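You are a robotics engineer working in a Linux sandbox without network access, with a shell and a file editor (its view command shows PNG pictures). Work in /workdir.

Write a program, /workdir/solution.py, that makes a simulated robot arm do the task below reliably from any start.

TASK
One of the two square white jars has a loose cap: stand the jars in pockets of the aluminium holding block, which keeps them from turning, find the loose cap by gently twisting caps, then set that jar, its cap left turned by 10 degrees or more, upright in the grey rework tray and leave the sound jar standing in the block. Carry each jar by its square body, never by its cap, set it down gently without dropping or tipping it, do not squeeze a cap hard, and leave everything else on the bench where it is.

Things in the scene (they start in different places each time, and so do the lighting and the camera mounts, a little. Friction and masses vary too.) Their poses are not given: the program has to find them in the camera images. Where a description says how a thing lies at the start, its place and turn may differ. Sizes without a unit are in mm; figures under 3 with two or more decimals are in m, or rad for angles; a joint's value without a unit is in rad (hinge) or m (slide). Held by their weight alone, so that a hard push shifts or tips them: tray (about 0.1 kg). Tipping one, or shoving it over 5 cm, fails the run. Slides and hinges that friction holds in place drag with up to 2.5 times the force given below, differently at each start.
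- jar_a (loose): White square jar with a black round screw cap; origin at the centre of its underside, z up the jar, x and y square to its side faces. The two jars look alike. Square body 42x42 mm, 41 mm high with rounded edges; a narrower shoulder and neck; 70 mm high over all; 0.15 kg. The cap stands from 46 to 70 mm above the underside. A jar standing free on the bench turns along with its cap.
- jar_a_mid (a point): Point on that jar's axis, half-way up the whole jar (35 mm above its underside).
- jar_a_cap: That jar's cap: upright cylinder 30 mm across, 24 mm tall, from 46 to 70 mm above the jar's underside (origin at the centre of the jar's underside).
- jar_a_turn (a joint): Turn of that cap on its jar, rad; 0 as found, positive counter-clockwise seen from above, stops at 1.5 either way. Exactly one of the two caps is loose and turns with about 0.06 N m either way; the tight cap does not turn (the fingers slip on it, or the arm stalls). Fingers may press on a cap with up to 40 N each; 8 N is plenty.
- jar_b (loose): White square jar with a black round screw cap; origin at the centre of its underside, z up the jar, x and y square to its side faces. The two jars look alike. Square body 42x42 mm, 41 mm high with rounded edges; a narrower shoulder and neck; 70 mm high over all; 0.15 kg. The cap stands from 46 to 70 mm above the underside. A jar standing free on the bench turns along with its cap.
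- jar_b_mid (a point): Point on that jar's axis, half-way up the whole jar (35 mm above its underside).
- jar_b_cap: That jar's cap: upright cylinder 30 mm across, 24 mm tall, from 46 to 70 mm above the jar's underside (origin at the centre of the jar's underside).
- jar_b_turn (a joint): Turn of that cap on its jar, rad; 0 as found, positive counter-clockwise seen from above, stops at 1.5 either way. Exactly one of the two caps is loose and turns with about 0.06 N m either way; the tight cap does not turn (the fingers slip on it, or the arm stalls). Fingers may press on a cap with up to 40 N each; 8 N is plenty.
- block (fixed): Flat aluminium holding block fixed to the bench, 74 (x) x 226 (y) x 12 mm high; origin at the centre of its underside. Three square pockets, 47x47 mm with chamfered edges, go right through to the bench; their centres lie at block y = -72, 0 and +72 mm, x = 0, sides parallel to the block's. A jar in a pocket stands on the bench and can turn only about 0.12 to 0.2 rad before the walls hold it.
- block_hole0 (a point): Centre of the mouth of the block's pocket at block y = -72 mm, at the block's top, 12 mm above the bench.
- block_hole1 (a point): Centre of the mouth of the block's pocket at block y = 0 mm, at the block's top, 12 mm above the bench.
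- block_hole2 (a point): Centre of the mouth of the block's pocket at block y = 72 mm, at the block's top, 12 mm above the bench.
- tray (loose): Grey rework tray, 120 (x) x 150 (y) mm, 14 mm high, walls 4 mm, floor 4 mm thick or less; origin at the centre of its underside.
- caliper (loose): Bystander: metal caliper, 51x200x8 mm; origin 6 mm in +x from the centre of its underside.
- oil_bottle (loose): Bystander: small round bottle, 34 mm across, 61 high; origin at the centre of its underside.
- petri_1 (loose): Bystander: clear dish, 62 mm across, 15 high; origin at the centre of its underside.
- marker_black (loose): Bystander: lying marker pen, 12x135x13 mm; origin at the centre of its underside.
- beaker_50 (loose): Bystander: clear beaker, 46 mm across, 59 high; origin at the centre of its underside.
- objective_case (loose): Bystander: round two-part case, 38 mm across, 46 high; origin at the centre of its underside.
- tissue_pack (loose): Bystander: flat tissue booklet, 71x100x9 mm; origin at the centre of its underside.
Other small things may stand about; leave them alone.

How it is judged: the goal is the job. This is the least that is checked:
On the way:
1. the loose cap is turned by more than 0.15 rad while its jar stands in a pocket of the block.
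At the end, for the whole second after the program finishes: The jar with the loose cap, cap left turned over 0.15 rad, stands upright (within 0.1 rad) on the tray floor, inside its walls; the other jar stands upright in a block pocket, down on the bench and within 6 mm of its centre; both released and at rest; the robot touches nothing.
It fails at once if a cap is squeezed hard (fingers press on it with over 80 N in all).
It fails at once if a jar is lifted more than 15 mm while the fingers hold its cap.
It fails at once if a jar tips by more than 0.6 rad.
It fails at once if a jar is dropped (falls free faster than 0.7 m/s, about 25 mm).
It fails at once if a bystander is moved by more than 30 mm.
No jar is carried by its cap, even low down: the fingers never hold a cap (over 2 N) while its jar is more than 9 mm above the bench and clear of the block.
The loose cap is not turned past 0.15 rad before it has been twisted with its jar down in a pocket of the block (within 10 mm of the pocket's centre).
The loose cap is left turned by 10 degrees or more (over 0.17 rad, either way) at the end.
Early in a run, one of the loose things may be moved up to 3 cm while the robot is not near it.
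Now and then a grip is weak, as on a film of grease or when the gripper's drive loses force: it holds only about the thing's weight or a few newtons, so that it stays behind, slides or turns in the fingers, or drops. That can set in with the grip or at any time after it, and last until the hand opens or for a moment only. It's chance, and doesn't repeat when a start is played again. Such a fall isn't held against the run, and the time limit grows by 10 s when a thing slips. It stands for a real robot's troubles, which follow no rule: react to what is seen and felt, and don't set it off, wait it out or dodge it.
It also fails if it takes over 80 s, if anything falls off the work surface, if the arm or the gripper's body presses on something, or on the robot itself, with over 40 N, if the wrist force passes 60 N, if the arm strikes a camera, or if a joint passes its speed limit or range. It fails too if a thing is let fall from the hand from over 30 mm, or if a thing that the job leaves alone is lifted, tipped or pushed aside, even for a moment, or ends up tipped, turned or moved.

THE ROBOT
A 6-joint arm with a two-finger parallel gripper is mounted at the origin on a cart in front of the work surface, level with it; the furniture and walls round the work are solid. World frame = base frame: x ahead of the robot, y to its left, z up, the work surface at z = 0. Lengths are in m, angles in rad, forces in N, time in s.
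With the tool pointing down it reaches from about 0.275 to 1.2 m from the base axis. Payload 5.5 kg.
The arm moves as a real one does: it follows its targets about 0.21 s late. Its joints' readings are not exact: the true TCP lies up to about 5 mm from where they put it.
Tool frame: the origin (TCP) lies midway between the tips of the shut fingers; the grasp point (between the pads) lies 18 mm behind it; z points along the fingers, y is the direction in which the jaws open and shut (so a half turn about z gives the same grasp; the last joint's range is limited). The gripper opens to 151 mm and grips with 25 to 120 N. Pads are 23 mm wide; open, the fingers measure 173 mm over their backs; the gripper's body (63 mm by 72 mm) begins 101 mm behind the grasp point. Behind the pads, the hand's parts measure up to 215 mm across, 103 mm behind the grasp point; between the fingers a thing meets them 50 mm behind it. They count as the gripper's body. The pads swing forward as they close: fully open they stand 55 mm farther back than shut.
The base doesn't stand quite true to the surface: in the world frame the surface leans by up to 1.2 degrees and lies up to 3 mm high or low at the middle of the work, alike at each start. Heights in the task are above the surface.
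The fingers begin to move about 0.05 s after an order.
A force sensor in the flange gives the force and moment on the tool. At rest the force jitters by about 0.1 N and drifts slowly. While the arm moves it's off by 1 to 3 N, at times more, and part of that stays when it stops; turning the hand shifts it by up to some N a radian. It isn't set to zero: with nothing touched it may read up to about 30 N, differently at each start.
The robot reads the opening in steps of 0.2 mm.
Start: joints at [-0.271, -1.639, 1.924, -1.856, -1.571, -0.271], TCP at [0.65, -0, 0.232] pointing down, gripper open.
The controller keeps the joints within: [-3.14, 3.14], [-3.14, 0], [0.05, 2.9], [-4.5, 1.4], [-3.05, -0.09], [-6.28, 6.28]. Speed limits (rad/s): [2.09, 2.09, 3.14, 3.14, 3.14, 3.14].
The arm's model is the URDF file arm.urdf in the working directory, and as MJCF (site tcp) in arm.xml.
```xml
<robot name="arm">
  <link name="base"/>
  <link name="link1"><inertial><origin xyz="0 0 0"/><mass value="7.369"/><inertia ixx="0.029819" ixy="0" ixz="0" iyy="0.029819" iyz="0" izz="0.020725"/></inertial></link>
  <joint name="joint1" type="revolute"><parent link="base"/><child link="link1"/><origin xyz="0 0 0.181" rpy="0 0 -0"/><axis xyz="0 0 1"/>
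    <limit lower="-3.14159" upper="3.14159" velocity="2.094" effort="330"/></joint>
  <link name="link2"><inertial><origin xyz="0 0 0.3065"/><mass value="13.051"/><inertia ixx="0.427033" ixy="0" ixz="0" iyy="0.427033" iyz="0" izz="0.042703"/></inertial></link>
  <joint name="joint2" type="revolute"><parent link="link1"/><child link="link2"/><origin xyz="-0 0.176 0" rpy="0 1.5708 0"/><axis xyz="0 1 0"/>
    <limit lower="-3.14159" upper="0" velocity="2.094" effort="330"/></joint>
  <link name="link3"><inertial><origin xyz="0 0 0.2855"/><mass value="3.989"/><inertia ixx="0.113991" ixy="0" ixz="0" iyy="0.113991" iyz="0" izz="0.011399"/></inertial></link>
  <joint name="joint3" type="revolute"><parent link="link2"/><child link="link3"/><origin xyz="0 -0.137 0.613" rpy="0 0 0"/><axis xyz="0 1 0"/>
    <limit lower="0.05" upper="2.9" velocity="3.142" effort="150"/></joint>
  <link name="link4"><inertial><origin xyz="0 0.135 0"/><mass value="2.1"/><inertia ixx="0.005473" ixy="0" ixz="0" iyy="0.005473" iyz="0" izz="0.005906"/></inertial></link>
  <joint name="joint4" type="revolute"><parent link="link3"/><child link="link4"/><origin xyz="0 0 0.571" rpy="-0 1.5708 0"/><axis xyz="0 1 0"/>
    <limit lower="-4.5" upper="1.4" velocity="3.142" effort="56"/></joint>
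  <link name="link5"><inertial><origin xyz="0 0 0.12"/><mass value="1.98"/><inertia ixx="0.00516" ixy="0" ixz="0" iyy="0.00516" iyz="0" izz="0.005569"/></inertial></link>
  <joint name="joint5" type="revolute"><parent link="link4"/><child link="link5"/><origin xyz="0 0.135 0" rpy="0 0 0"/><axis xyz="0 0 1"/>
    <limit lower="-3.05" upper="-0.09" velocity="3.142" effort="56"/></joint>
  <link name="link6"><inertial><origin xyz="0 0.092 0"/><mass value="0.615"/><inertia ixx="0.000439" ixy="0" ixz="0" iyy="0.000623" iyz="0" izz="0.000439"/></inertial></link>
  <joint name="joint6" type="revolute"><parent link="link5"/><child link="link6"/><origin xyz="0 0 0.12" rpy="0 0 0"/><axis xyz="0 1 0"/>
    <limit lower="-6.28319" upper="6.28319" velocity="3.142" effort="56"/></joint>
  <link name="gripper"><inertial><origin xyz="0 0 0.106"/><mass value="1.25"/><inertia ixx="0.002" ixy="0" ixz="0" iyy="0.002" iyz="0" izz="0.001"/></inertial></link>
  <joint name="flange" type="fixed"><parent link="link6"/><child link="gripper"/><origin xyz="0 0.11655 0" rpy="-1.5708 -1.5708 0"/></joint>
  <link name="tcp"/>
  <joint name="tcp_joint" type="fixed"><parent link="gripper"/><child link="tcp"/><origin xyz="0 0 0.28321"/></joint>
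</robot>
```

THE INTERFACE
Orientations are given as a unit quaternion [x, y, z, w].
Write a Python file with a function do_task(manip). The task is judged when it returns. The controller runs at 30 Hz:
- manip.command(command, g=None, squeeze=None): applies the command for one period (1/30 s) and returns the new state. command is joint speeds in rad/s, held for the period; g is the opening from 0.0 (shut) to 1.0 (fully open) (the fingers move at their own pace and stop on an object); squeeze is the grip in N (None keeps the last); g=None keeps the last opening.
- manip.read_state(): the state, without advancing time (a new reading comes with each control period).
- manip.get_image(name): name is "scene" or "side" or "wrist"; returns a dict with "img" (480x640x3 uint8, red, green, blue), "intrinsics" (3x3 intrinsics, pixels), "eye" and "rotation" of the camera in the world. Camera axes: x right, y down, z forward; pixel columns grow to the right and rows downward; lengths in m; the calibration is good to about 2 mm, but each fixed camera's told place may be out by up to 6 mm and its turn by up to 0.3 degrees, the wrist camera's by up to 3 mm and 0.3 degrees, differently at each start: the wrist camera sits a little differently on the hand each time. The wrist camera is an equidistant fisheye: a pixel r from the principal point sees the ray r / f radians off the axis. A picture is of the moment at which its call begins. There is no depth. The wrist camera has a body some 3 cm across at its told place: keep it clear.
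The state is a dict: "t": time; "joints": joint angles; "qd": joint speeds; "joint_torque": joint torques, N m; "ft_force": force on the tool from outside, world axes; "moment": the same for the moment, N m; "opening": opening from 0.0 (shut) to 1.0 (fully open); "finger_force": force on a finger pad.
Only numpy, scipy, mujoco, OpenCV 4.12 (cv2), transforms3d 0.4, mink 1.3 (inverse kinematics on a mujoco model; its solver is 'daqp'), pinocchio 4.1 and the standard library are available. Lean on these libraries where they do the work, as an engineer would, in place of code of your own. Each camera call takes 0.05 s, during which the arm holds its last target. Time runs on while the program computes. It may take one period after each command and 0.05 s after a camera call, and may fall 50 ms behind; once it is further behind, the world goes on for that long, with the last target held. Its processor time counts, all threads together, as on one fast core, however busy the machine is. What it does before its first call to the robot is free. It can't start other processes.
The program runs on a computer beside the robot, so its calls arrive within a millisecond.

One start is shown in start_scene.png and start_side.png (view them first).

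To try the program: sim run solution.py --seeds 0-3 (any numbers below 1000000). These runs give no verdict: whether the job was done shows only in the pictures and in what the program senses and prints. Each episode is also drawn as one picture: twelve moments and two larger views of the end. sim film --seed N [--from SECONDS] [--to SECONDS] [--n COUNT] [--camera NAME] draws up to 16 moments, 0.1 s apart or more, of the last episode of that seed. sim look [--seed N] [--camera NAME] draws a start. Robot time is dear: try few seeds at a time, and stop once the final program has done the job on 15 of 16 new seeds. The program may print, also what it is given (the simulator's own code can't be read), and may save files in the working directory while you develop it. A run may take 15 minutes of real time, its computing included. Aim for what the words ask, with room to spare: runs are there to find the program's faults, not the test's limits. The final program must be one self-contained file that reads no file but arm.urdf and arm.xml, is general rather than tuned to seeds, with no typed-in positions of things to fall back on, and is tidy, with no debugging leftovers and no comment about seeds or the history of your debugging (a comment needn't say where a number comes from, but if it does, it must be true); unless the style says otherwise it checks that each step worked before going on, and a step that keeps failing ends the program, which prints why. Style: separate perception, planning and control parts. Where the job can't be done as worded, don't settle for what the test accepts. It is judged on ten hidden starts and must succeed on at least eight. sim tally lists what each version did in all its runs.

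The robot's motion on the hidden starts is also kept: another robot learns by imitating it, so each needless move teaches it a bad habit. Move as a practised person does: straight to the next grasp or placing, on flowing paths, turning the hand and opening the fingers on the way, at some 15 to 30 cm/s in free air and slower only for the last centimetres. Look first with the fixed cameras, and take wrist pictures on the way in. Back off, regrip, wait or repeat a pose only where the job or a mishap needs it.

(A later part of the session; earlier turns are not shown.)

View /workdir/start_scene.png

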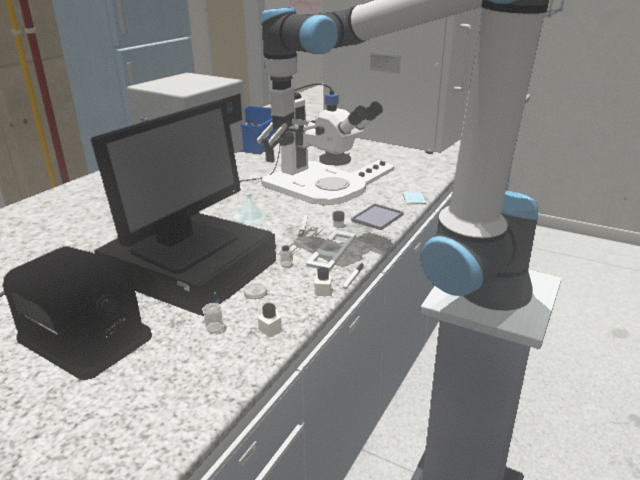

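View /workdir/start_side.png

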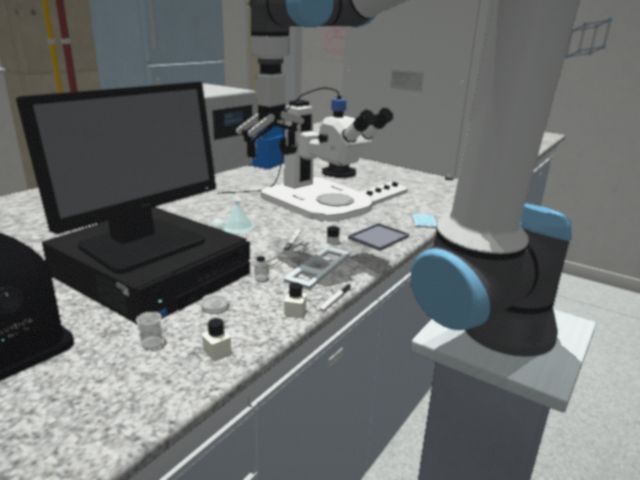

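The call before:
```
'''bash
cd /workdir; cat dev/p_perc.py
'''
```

```text
# =============================================================================
# PERCEPTION
# =============================================================================

class View:
    """One calibrated picture, with a mask of the pixels that are not hidden."""

    def __init__(self, picture, fisheye=False):
        self.grey = cv2.cvtColor(picture["img"], cv2.COLOR_RGB2GRAY).astype(np.float32)
        self.log = cv2.log(self.grey + 20)
        self.intrinsics = np.asarray(picture["intrinsics"])
        self.eye = (picture["eye"] - BENCH_ORIGIN) @ BENCH_AXES
        self.axes = BENCH_AXES.T @ Rotation.from_quat(picture["rotation"]).as_matrix()
        self.fisheye = fisheye
        self.clear = np.zeros(self.grey.shape, np.uint8)
        self.clear[4:-4, 4:-4] = 1

    def project(self, points):
        p = (points - self.eye) @ self.axes
        if self.fisheye:
            radius = np.hypot(p[..., 0], p[..., 1]) + 1e-12
            scale = np.arctan2(radius, p[..., 2]) / radius
        else:
            scale = 1 / p[..., 2]
        return p[..., :2] * scale[..., None] * np.diag(self.intrinsics)[:2] + self.intrinsics[:2, 2]

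    def hide(self, corners):
        """Mask out a convex solid that stands in the way."""
        hull = cv2.convexHull(np.round(self.project(corners)).astype(np.int32))
        cv2.fillConvexPoly(self.clear, hull, 0)


def sample(image, pixels):
    """Bilinear values of an image at an array of pixels; 0 outside it."""
    rows = pixels.reshape(pixels.shape[0], -1, 2).astype(np.float32)
    return cv2.remap(image, rows, None, cv2.INTER_LINEAR).reshape(pixels.shape[:-1])


def hand_solids(width):
    """Convex solids round the hand's parts, from the TCP, z up, jaws along y."""
    tip, pad = pad_retreat(width), width / 2 - 0.002
    solids = [box((-0.03, 0.016), (-0.04, 0.04), (0.128, 0.19))]
    for side in (-1, 1):
        def slab(x, y_from, y_to, z):
            return box((-x, x), (side * y_from, side * y_to), (z,))
        solids.append(np.vstack([slab(0.014, pad, pad + 0.015, tip), slab(0.014, pad, pad + 0.02, tip + 0.045)]))
        solids.append(np.vstack([slab(0.019, pad + 0.006, pad + 0.041, tip + 0.05), slab(0.022, 0.006, 0.042, 0.135)]))
    return solids


def jar_solid(pose):
    """A convex solid round a jar."""
    half = JAR_WIDTH / 2 + 0.003
    return to_world(pose, np.vstack([box((-half, half), (-half, half), (0, JAR_BODY_TOP)),
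                                     box((-0.017, 0.017), (-0.017, 0.017), (CAP_TOP,))]))


# ---- Outlines: the edges that a thing shows to an eye given in its own frame.

# Short pieces of edge: points (piece, sample, 3), and for each piece a
# direction across it that points to the brighter side.
Edges = namedtuple("Edges", "points bright")
ALONG = np.linspace(0.1, 0.9, 5)[:, None]
MIDDLE = len(ALONG) // 2
SIDES = [(np.array([x, y, 0.0]), np.array([-y, x, 0.0])) for x, y in ((1, 0), (0, 1), (-1, 0), (0, -1))]


def line_edges(start, end, bright, pieces=1):
    steps = (np.arange(pieces)[:, None, None] + ALONG) / pieces
    return Edges(start + steps * (np.asarray(end) - start), np.tile(bright, (pieces, 1)))


def join(parts):
    return Edges(*(np.concatenate(field) for field in zip(*parts)))


def side_edges(centre, half, side, height, sign, piece_length=0.025, trim=0.002):
    """One side of a level rectangle; sign is +1 if it is brighter outside."""
    out, along = side
    middle = np.array([*centre, height]) + out * (np.abs(out[:2]) @ half)
    length = np.abs(along[:2]) @ half - trim
    return line_edges(middle - along * length, middle + along * length, sign * out,
                      max(1, round(2 * length / piece_length)))


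def cap_outline(eye):
    """The black cap's silhouette: near half of the lower rim, far half of the upper."""
    angle = np.pi / 8 * (np.arange(16)[:, None] + ALONG.T) + np.arctan2(eye[1], eye[0]) - QUARTER
    radial = np.stack([np.cos(angle), np.sin(angle), np.zeros_like(angle)], -1)
    points = (CAP_RADIUS + 0.0002) * radial        # sizes as they show in the pictures
    points[:8, :, 2], points[8:, :, 2] = CAP_BOTTOM - 0.0015, CAP_TOP - 0.0025
    return Edges(points, radial[:, MIDDLE])


def body_outline(eye):
    """The square body's top edges, and the foot of each face that the eye sees; three pieces to a line."""
    half = np.full(2, JAR_WIDTH / 2)
    tops = [side_edges((0, 0), half - 0.0005, side, JAR_BODY_TOP - 0.001, -1, 0.011, 0.004) for side in SIDES]
    feet = [side_edges((0, 0), half, side, 0.001, -1, 0.011, 0.004) for side in SIDES if side[0] @ eye > JAR_WIDTH]
    return join(tops + feet)


def behind_cap(points, eye):
    """Which points of a jar its cap hides from the eye."""
    heights = np.linspace(CAP_BOTTOM, CAP_TOP, 3)[:, None]
    rays = points + (eye - points) * ((heights - points[:, 2]) / (eye[2] - points[:, 2]))[..., None]
    return (np.hypot(rays[..., 0], rays[..., 1]) < CAP_RADIUS + 0.002).any(0)


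def block_outline(eye):
    """The bright top face; where a pocket's wall shows, the chamfer's lower edge is the clearer."""
    parts = [side_edges((0, 0), np.array(BLOCK_HALF), side, BLOCK_TOP, -1) for side in SIDES]
    for y in (-POCKET_PITCH, 0, POCKET_PITCH):
        for side in SIDES:
            wall_shows = POCKET_HALF - side[0] @ (eye - (0, y, 0)) > 0.15 * eye[2]
            chamfer = POCKET_CHAMFER * wall_shows
            half = np.full(2, POCKET_HALF + POCKET_CHAMFER - chamfer)
            parts.append(side_edges((0, y), half, side, BLOCK_TOP - chamfer, 1))
    return join(parts)


def tray_outline(eye):
    """The dark tray's silhouette: the foot of the walls that face the eye, the top of the others."""
    half = np.array(TRAY_HALF)
    faces = [side[0] @ eye > np.abs(side[0][:2]) @ half for side in SIDES]
    return join([side_edges((0, 0), half, side, 0 if facing else TRAY_TOP, 1)
                 for side, facing in zip(SIDES, faces)])


def pad_outline(width):
    """The black pads' tips: the gripping edge and the front edge of each."""
    tip = pad_retreat(width)
    parts = []
    for side in (-1, 1):
        y = side * width / 2
        parts.append(line_edges(np.array([0.010, y, tip]), (-0.010, y, tip), (0, -side, 0), 2))
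        parts.append(line_edges(np.array([PAD_HALF_WIDTH, y + side * 0.004, tip]),
                                (PAD_HALF_WIDTH, y + side * 0.008, tip), (1, 0, 0)))
    return join(parts)


# ---- Fitting outlines to pictures.

# Edges found in a view: model point, picture normal, distance along it, weight.
Matches = namedtuple("Matches", "view points normals distances weights")


def draw_edges(view, pose, edges):
    """Pixels of an outline, and unit normals in the picture towards the brighter side."""
    points = to_world(pose, edges.points)
    pixels = view.project(points)
    normals = (pixels[:, -1] - pixels[:, 0])[:, ::-1] * (1, -1)
    across = view.project(points[:, 0] + 1e-4 * turned(edges.bright, pose[3])) - pixels[:, 0]
    normals *= (np.sign((normals * across).sum(1)) / (np.linalg.norm(normals, axis=1) + 1e-9))[:, None]
    return pixels, normals


def search_edges(view, pose, edges, reach, contrast, share, taken=(), step=0.003):
    """Slide an outline over the bench, past the places taken; returns the best pose and its score.

    The score is 1 at most, and falls if less than this share of the outline is in sight.
    """
    _, normals = draw_edges(view, pose, edges)
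    steps = np.arange(-reach, reach + step / 2, step)
    shifts = box(steps, steps, (0,))
    for place in taken:
        shifts = shifts[np.linalg.norm(pose[:2] + shifts[:, :2] - place, axis=1) > 0.03]
    if not len(shifts):
        return pose, 0.0
    pixels = view.project(to_world(pose, edges.points[:, 1::2]) + shifts[:, None, None])
    gap = 0.7 * step * view.intrinsics[0, 0] / np.linalg.norm(view.eye - pose[:3]) + 1
    rise = sample(view.log, pixels + gap * normals[:, None]) - sample(view.log, pixels - gap * normals[:, None])
    clear = sample(view.clear, pixels)
    scores = (np.tanh(rise / contrast) * clear).sum((1, 2)) / np.maximum(clear.sum((1, 2)), share * clear[0].size)
    best = scores.argmax()
    return pose + np.append(shifts[best], 0), scores[best]


def edge_profiles(view, pixels, normals, offsets):
    """Relative rise in brightness across each piece of edge, at each offset along its normal."""
    at = pixels[:, :, None] + offsets[:, None] * normals[:, None, None]
    half = 0.75 * normals[:, None, None]
    ahead, behind = sample(view.grey, at + half).mean(1), sample(view.grey, at - half).mean(1)
    level = (ahead + behind).mean(1, keepdims=True) / 2 + 20
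    return (ahead - behind) / level * sample(view.clear, pixels).min(1)[:, None]


def match_edges(view, pose, edges, reach, contrast):
    """Find each piece of edge within reach pixels of where the pose puts it."""
    pixels, normals = draw_edges(view, pose, edges)
    offsets = np.arange(-reach, reach + 0.25, 0.5)
    rise = edge_profiles(view, pixels, normals, offsets)
    rows, peak = np.arange(len(rise)), rise.argmax(1).clip(1, len(offsets) - 2)
    before, top, after = (rise[rows, peak + k] for k in (-1, 0, 1))
    found = (top >= before) & (top >= after) & (top > contrast / 3)
    offset = offsets[peak] + 0.25 * (before - after) / np.minimum(before - 2 * top + after, -1e-6)
    distances = (pixels[:, MIDDLE] * normals).sum(1) + offset
    return Matches(view, edges.points[found, MIDDLE], normals[found], distances[found],
                   np.minimum(top / contrast, 1)[found])


def edge_errors(matches, pose):
    pixels = matches.view.project(to_world(pose, matches.points))
    return (pixels * matches.normals).sum(1) - matches.distances


def solve_pose(all_matches, pose, prior, spread):
    """Robust Gauss-Newton fit of a pose to matched edges and to a prior with this spread."""
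    def errors(trial):
        return np.concatenate([edge_errors(matches, trial) for matches in all_matches])

    error = errors(pose)
    jacobian = np.stack([(errors(pose + 1e-5 * axis) - error) / 1e-5 for axis in np.eye(4)], 1)
    weights = np.concatenate([matches.weights for matches in all_matches])
    stiffness = 1 / np.square(spread)
    step = np.zeros(4)
    for scale in (3.0, 1.5, 1.0, 0.7, 0.7):
        weighted = jacobian.T * (weights / (1 + ((error + jacobian @ step) / scale) ** 2))
        step = np.linalg.solve(weighted @ jacobian + np.diag(stiffness),
                               stiffness * (prior - pose) - weighted @ error)
    return pose + step


def fit_outline(view, pose, edges, contrast, spread, history=(), share=0.7):
    """Settle a roughly placed outline on the picture; None if too little of it is found."""
    prior = pose
    for reach in (6, 3, 2):
        matches = match_edges(view, pose, edges, reach, contrast)
        if len(matches.points) < 0.6 * share * len(edges.points):
            return None
        pose = solve_pose([*history, matches], pose, prior, spread)
    return pose, matches


class Thing:
    """A thing on the bench, whose pose is refined with each wrist picture that shows it."""

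    MOVED = 0.006           # a jump beyond this means that earlier pictures are out of date
    FADE = 0.5              # weight that earlier pictures keep when a new one comes

    def __init__(self, pose, outline, contrast, min_score, share, height_spread):
        self.pose = np.array(pose, float)
        self.outline, self.contrast, self.min_score, self.share = outline, contrast, min_score, share
        self.spread = (0.02, 0.02, height_spread, 0.2)
        self.raised = 0.0       # height of its underside above the bench
        self.history = []

    def update(self, view, reach, taken=()):
        """Look for the thing within reach of where it was; True if it is seen."""
        edges = self.outline(to_local(self.pose, view.eye))
        pose, score = search_edges(view, self.pose, edges, reach, 3 * self.contrast, self.share, taken)
        if score < self.min_score:
            return False
        moved = np.linalg.norm((pose - self.pose)[:2]) > self.MOVED
        history = [] if moved else [m._replace(weights=m.weights * self.FADE) for m in self.history[-4:]]
        edges = self.outline(to_local(pose, view.eye))
        fit = fit_outline(view, pose, edges, self.contrast, self.spread, history, self.share)
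        if fit is None:
            return False
        self.pose, self.history = fit[0], history + [fit[1]]
        return True


class Jar(Thing):
    """The cap gives the jar's place; votes from the body's edges give its yaw."""

    YAWS = np.arange(30) * QUARTER / 30

    def __init__(self, position):
        super().__init__([*position, 0, 0], cap_outline, contrast=0.1, min_score=0.75, share=0.7, height_spread=1e-5)
        self.votes = np.zeros(len(self.YAWS))
        self.yaw = 0.0

    def update(self, view, reach, taken=()):
        if not super().update(view, reach, taken):
            return False
        votes = np.array([self.body_support(view, yaw) for yaw in self.YAWS])
        self.votes = votes + (0.8 * self.votes if len(self.history) > 1 else 0)
        smooth = 2 * self.votes + np.roll(self.votes, 1) + np.roll(self.votes, -1)
        best = smooth.argmax()
        before, top, after = smooth[best - 1], smooth[best], smooth[(best + 1) % len(smooth)]
        fraction = 0.5 * (before - after) / min(before - 2 * top + after, -1e-6)
        self.yaw = self.YAWS[best] + fraction * self.YAWS[1]
        return True

    def body_support(self, view, yaw):
        """How well straight edges in the picture line up with the body at this yaw."""
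        pose = np.append(self.pose[:3], yaw)
        eye = to_local(pose, view.eye)
        edges = body_outline(eye)
        rise = edge_profiles(view, *draw_edges(view, pose, edges), np.arange(-2, 2.25, 0.5))
        rise = np.tanh(rise / 0.25) * ~behind_cap(edges.points[:, MIDDLE], eye)[:, None]
        lines = rise.reshape(-1, 3, rise.shape[1]).mean(1)
        return np.square(np.maximum(lines, -0.7 * lines).max(1)).sum()

    def put(self, position, yaw, raised=0.0):
        """Take note that the jar is now somewhere else."""
        self.pose[:2], self.yaw, self.raised, self.history = position[:2], yaw, raised, []

    def cap_shape(self, view):
        """From the cap's size and roundness: its height above the expected one, and the misfit in pixels."""
        edges = cap_outline(to_local(self.pose, view.eye))
        fit = fit_outline(view, self.pose, edges, self.contrast, (0.02, 0.02, 0.03, 1e-5))
        if fit is None:
            return 0.0, np.inf
        return fit[0][2] - self.pose[2], np.abs(edge_errors(fit[1], fit[0])).mean()


# ---- Finding things anywhere in the work area.

CELL = 0.003
AREA_X, AREA_Y = np.arange(0.30, 0.70, CELL), np.arange(-0.48, 0.58, CELL)
AREA = box(AREA_X, AREA_Y, (0,)).reshape(len(AREA_X), len(AREA_Y), 3)


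def find_jars(view, count):
    """Likely places of jars in a fixed camera's picture, best first.

    A black cap over a smooth, bright body is the best sign. A cap alone counts
    too, because one jar can hide the other's body.
    """
    shade = sample(view.log, view.project(AREA + (0, 0, (CAP_BOTTOM + CAP_TOP) / 2)))
    places = AREA[shade < np.median(shade) - 0.4]
    toward = (view.eye - places) * (1, 1, 0)
    toward /= np.linalg.norm(toward, axis=1, keepdims=True)
    axes = np.stack([turned(toward, QUARTER), toward, np.broadcast_to((0, 0, 1), toward.shape)], 1)

    def probe(image, offsets_mm):
        return sample(image, view.project(places[:, None] + np.array(offsets_mm) / 1000 @ axes))

    body = [(across, 18, z) for across in (-13, 0, 13) for z in (8, 18, 30)]
    cap = probe(view.log, [(0, -8, 70), (-10, 0, 68), (10, 0, 68), (0, 15, 62),
                           (-10, 10, 53), (10, 10, 53), (0, 15, 51)]).max(1)
    below = probe(view.log, body + [(0, 21, 38)]).min(1)
    beside = np.median(probe(view.log, [(-19, 0, 56), (19, 0, 56), (0, -21, 71)]), 1)
    speckle = cv2.blur(np.abs(view.log - cv2.medianBlur(view.log, 5)), (3, 3))
    roughness = np.sort(probe(speckle, body), 1)[:, :6].mean(1)
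    scores = np.minimum(below - cap, beside - cap + 0.2) * 0.02 / (roughness + 0.005)
    scores = np.maximum(scores, 0.35 * (beside - cap))
    found = []
    while len(found) < count and scores.max() > 0.12:
        found.append(places[scores.argmax(), :2])
        scores[np.linalg.norm(places[:, :2] - found[-1], axis=1) < JAR_WIDTH] = 0
    return found


def bench_gradient(view, height):
    """Brightness gradient over the work area at this height, levelled to unit length at most."""
    pixels = view.project(AREA + (0, 0, height))
    plan = sample(view.log, pixels)
    gradient = np.stack([cv2.Sobel(plan, -1, 0, 1), cv2.Sobel(plan, -1, 1, 0)]) / 8
    return gradient / (np.hypot(*gradient) + 0.03) * sample(view.clear, pixels)


class FlatShapeFinder:
    """Finds a flat shape at any place and yaw by correlating its edges with the gradient."""

    YAWS = np.arange(-18, 18) * np.pi / 36
    SIZE = [cv2.getOptimalDFTSize(n + 42) for n in AREA.shape[:2]]

    def __init__(self, edges):
        self.spectra = []
        for yaw in self.YAWS:
            cells = np.round(turned(edges.points, yaw).reshape(-1, 3)[:, :2] / CELL).astype(int)
            bright = np.repeat(turned(edges.bright, yaw), len(ALONG), 0) / len(cells)
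            kernels = np.zeros((2, *self.SIZE), np.float32)
            for axis in (0, 1):
                np.add.at(kernels[axis], tuple(cells.T), bright[:, axis])
            self.spectra.append([cv2.dft(kernel) for kernel in kernels])

    def search(self, views):
        """Generator that pauses after each bit of work; returns the best pose and its score."""
        fields = []
        for view in views:
            padded = np.zeros((2, *self.SIZE), np.float32)
            padded[:, :len(AREA_X), :len(AREA_Y)] = bench_gradient(view, 0.01)
            fields.append([cv2.dft(part) for part in padded])
            yield
        best = (-np.inf, None)
        for index, (yaw, kernels) in enumerate(zip(self.YAWS, self.spectra)):
            maps = [cv2.idft(sum(cv2.mulSpectrums(f, k, 0, conjB=True) for f, k in zip(field, kernels)),
                             flags=cv2.DFT_REAL_OUTPUT | cv2.DFT_SCALE)[:len(AREA_X), :len(AREA_Y)]
                    for field in fields]
            # The first view gives the place; the others may disagree with it by a few cells.
            total = (maps[0] + sum(cv2.dilate(other, np.ones((9, 9))) for other in maps[1:])) / len(maps)
            if total.max() > best[0]:
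                best = total.max(), np.append(AREA.reshape(-1, 3)[total.argmax()], yaw)
            if index % 9 == 8:
                yield
        return best[1], best[0]


BLOCK_FINDER = FlatShapeFinder(join(
    [side_edges((0, 0), np.array(BLOCK_HALF), side, 0, -1) for side in SIDES]
    + [side_edges((0, y * POCKET_PITCH), np.full(2, POCKET_HALF), side, 0, 1) for side in SIDES for y in (-1, 0, 1)]))
TRAY_FINDER = FlatShapeFinder(join(
    [side_edges((0, 0), np.add(TRAY_HALF, grow), side, 0, sign) for side in SIDES
     for grow, sign in ((0.003, 1), (-0.007, -0.5))]))


def find_furniture(view):
    """Points along the edges of big black things, such as the computer."""
    shade = sample(view.log, view.project(AREA))
    dark = cv2.morphologyEx((shade < np.median(shade) - 0.8).astype(np.uint8), cv2.MORPH_OPEN, np.ones((21, 21)))
    return AREA[dark > cv2.erode(dark, np.ones((3, 3)))][:, :2]


class RoundThingFinder:
    """Finds a tall round bystander by its rim, which lines up over views only at its true height."""

    STEP = 0.002
    GRID_X, GRID_Y = np.arange(AREA_X[0], AREA_X[-1], STEP), np.arange(AREA_Y[0], AREA_Y[-1], STEP)
    GRID = np.stack(np.meshgrid(GRID_X, GRID_Y, [0], indexing="ij"), -1)[:, :, 0].astype(np.float32)

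    def __init__(self, radius, rim_radius, height, black_top):
        self.radius, self.height, self.black_top = radius, height, black_top
        steps = np.arange(-14, 15) * self.STEP
        ring = steps[:, None] + 1j * steps
        weight = np.exp(-((np.abs(ring) - rim_radius) / self.STEP) ** 2)
        self.kernel = weight / weight.sum() * np.exp(2j * np.angle(ring))
        self.votes = np.zeros(self.GRID.shape[:2], np.float32)

    def add(self, view):
        pixels = view.project(self.GRID + (0, 0, self.height))
        plan = sample(view.log, pixels)
        gx, gy = cv2.Sobel(plan, -1, 0, 1, ksize=1), cv2.Sobel(plan, -1, 1, 0, ksize=1)
        scale = sample(view.clear, pixels) / (gx * gx + gy * gy + 0.04 ** 2)
        roundness = (cv2.filter2D((gx * gx - gy * gy) * scale, -1, self.kernel.real)
                     + cv2.filter2D(2 * gx * gy * scale, -1, self.kernel.imag))
        black = plan < np.percentile(view.log[::8, ::8], 70) - 0.65
        self.votes += roundness * np.where(black == self.black_top, 1, 0.5)

    def place(self, taken):
        """The best place that lies clear of the places already taken."""
        order = np.argpartition(self.votes.ravel(), -1000)[-1000:]
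        places, votes = self.GRID.reshape(-1, 3)[order, :2], self.votes.ravel()[order]
        free = np.linalg.norm(places[:, None] - np.array(taken), axis=2).min(1) > 0.052
        return places[(votes * free).argmax()]


class Scene:
    """What the cameras tell about the bench, kept up to date picture by picture."""

    SURVEY_VIEWS = 6        # wrist pictures that go into placing the bystanders and the block

    def __init__(self):
        self.jars, self.block, self.tray = [], None, None
        self.suspects = []          # places where the second jar may be
        self.furniture = np.empty((0, 2))
        self.round_finders = [RoundThingFinder(0.017, 0.011, 0.061, True),      # oil bottle
                              RoundThingFinder(0.023, 0.022, 0.059, False),     # beaker
                              RoundThingFinder(0.019, 0.019, 0.046, True)]      # objective case
        self.bystanders = []
        self.surveyed = 0
        self.mount_errors, self.block_heights, self.pocket_scores = [], [], []
        self.chores = deque()

    def work(self):
        """Do a little of the slower picture work; called once in each control period."""
        if self.chores and next(self.chores[0], StopIteration) is StopIteration:
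            self.chores.popleft()

    def survey(self, scene, side, wrist):
        """First look. The clearest jar is found at once, the rest while the arm is under way."""
        places = find_jars(scene, 4)
        if not places:
            return False
        self.jars, self.suspects = [Jar(places[0])], places[1:]
        self.furniture = find_furniture(scene)
        self.chores.append(self.find_block_and_tray(scene, side, wrist))
        return True

    def find_block_and_tray(self, scene, side, wrist):
        pose, score = yield from BLOCK_FINDER.search([wrist, scene])
        if score < 0.25:
            raise TaskError("the holding block is not to be seen")
        self.block = Thing(pose, block_outline, contrast=0.08, min_score=0.4, share=0.35, height_spread=0.002)
        pose, score = yield from TRAY_FINDER.search([scene, side])
        if score < 0.2:
            raise TaskError("the tray is not to be seen")
        self.tray = Thing(pose, tray_outline, contrast=0.08, min_score=0.55, share=0.55, height_spread=1e-5)

    def find_bystanders(self, view):
        for finder in self.round_finders:
            finder.add(view)
            yield
        found = []
        for finder in self.round_finders:
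            taken = [jar.pose[:2] for jar in self.jars] + [place for place, _ in found]
            found.append((finder.place(taken), finder.radius))
        self.bystanders = found

    def obstacles(self, but):
        """Rows of x, y and radius for the tall things that the fingers must miss."""
        rows = [(*place, radius) for place, radius in self.bystanders]
        rows += [(*jar.pose[:2], JAR_WIDTH / np.sqrt(2)) for jar in self.jars if jar is not but]
        return np.array(rows + [(*point, 0.015) for point in self.furniture])

    def wrist_view(self, picture, hand, width, pads_free):
        """A wrist picture with the hand masked out and the camera's place corrected.

        The pads show where they are, so they give away the error of the camera's mount.
        """
        view = View(picture, fisheye=True)
        if pads_free:
            fit = fit_outline(view, hand, pad_outline(width), 0.3, (0.003, 0.003, 0.002, 1e-5))
            if fit is not None and fit[1].weights.sum() > 5.5:
                self.mount_errors.append(to_local(hand, fit[0][:3]))
        if self.mount_errors:
            view.eye -= turned(np.median(self.mount_errors, 0), hand[3])
        for solid in hand_solids(width):
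            view.hide(to_world(hand, solid))
        return view

    def update(self, view, jars):
        """Refine the poses of these jars, the block and the tray; returns the things seen."""
        if self.surveying:
            self.surveyed += 1
            self.chores.append(self.find_bystanders(copy.deepcopy(view)))
        seen = [jar for jar in jars if self.update_jar(view, jar, 0.039)]
        if len(self.jars) < 2:
            self.find_second_jar(view)
        for jar in jars:
            view.hide(jar_solid(np.append(jar.pose[:3], jar.yaw)))
        if self.block and self.block.update(view, 0.003 if len(self.block.history) > 2 else 0.018):
            seen.append(self.block)
            self.block_heights.append(self.block.pose[2])
            if len(self.pocket_scores) < self.SURVEY_VIEWS:
                self.count_pockets(view)
        if self.tray:
            self.tray.pose[2] = self.level
            if self.tray.update(view, 0.045):
                seen.append(self.tray)
        return seen

    def find_second_jar(self, view):
        """Other things have black tops too; only a jar shows a square body under it."""
        for place in self.suspects:
            jar = Jar(place)
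            if self.update_jar(view, jar, 0.039) and jar.votes.max() > 1.2:
                self.jars.append(jar)
                return

    def count_pockets(self, view):
        """The pockets look alike: gather evidence that the outline does not sit one pocket off."""
        poses = [self.pocket(index) for index in (-1, 0, 1)]
        self.pocket_scores.append([search_edges(view, pose, block_outline(to_local(pose, view.eye)),
                                                0.003, 0.24, 0.6)[1] for pose in poses])
        if len(self.pocket_scores) == self.SURVEY_VIEWS:
            best = np.argmax(np.mean(self.pocket_scores, 0) + (0, 0.05, 0))
            if best != 1:
                self.block.pose, self.block.history = poses[best], []

    def update_jar(self, view, jar, reach, taken=()):
        jar.pose[2] = self.level + jar.raised
        return jar.update(view, reach, [other.pose[:2] for other in self.jars if other is not jar] + list(taken))

    def refind(self, view, jar):
        """Look widely for a jar that has left the hand; True if it is seen standing."""
        if not self.update_jar(view, jar, 0.09, [place for place, _ in self.bystanders]):
            return False
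        height, misfit = jar.cap_shape(view)
        if misfit > 0.6 or height < -0.012:
            return False
        if height > 0.007:
            jar.put(jar.pose, jar.yaw, jar.raised + height)
            return self.update_jar(view, jar, 0.018)
        return True

    def refind_from_afar(self, view, jar):
        """The same with a fixed camera, which takes in the whole work area."""
        others = [other.pose[:2] for other in self.jars if other is not jar] + [p for p, _ in self.bystanders]
        places = [p for p in find_jars(view, 3) if np.linalg.norm(p - np.array(others), axis=1).min() > 0.045]
        if places:
            jar.put(places[0], jar.yaw)
        return bool(places)

    @property
    def surveying(self):
        return self.surveyed < self.SURVEY_VIEWS

    @property
    def level(self):
        """Height of the bench as the arm's readings have it; the block shows it best."""
        return np.mean(self.block_heights) if self.block_heights else 0.0

    def pocket(self, index):
        """Pose of a pocket's floor; index is -1, 0 or 1 along the block."""
        return np.append(to_world(self.block.pose, (0, index * POCKET_PITCH, 0)), self.block.pose[3])


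def jar_in_hand(view, hand, grip):
    """Where the held jar shows in the hand's frame if it hangs as high as grip says; None if unseen."""
    expected = np.append(to_world(hand, grip), hand[3])
    edges = cap_outline(to_local(expected, view.eye))
    pose, score = search_edges(view, expected, edges, 0.009, 0.3, 0.7)
    fit = fit_outline(view, pose, edges, 0.1, (0.01, 0.01, 1e-5, 1e-5)) if score > 0.45 else None
    return None if fit is None else to_local(hand, fit[0][:3])


def slide_in_hand(view, hand, grip, slide):
    """How far the jar has slid down from grip, given a guess. The slanting view shows it as a shift."""
    shown = jar_in_hand(view, hand, grip - (0, 0, slide))
    if shown is None:
        return slide
    sight = to_local(hand, view.eye) - shown - (0, 0, (CAP_BOTTOM + CAP_TOP) / 2)
    return float(np.clip(slide + (shown[0] - grip[0]) * sight[2] / sight[0], -0.01, 0.025))
```

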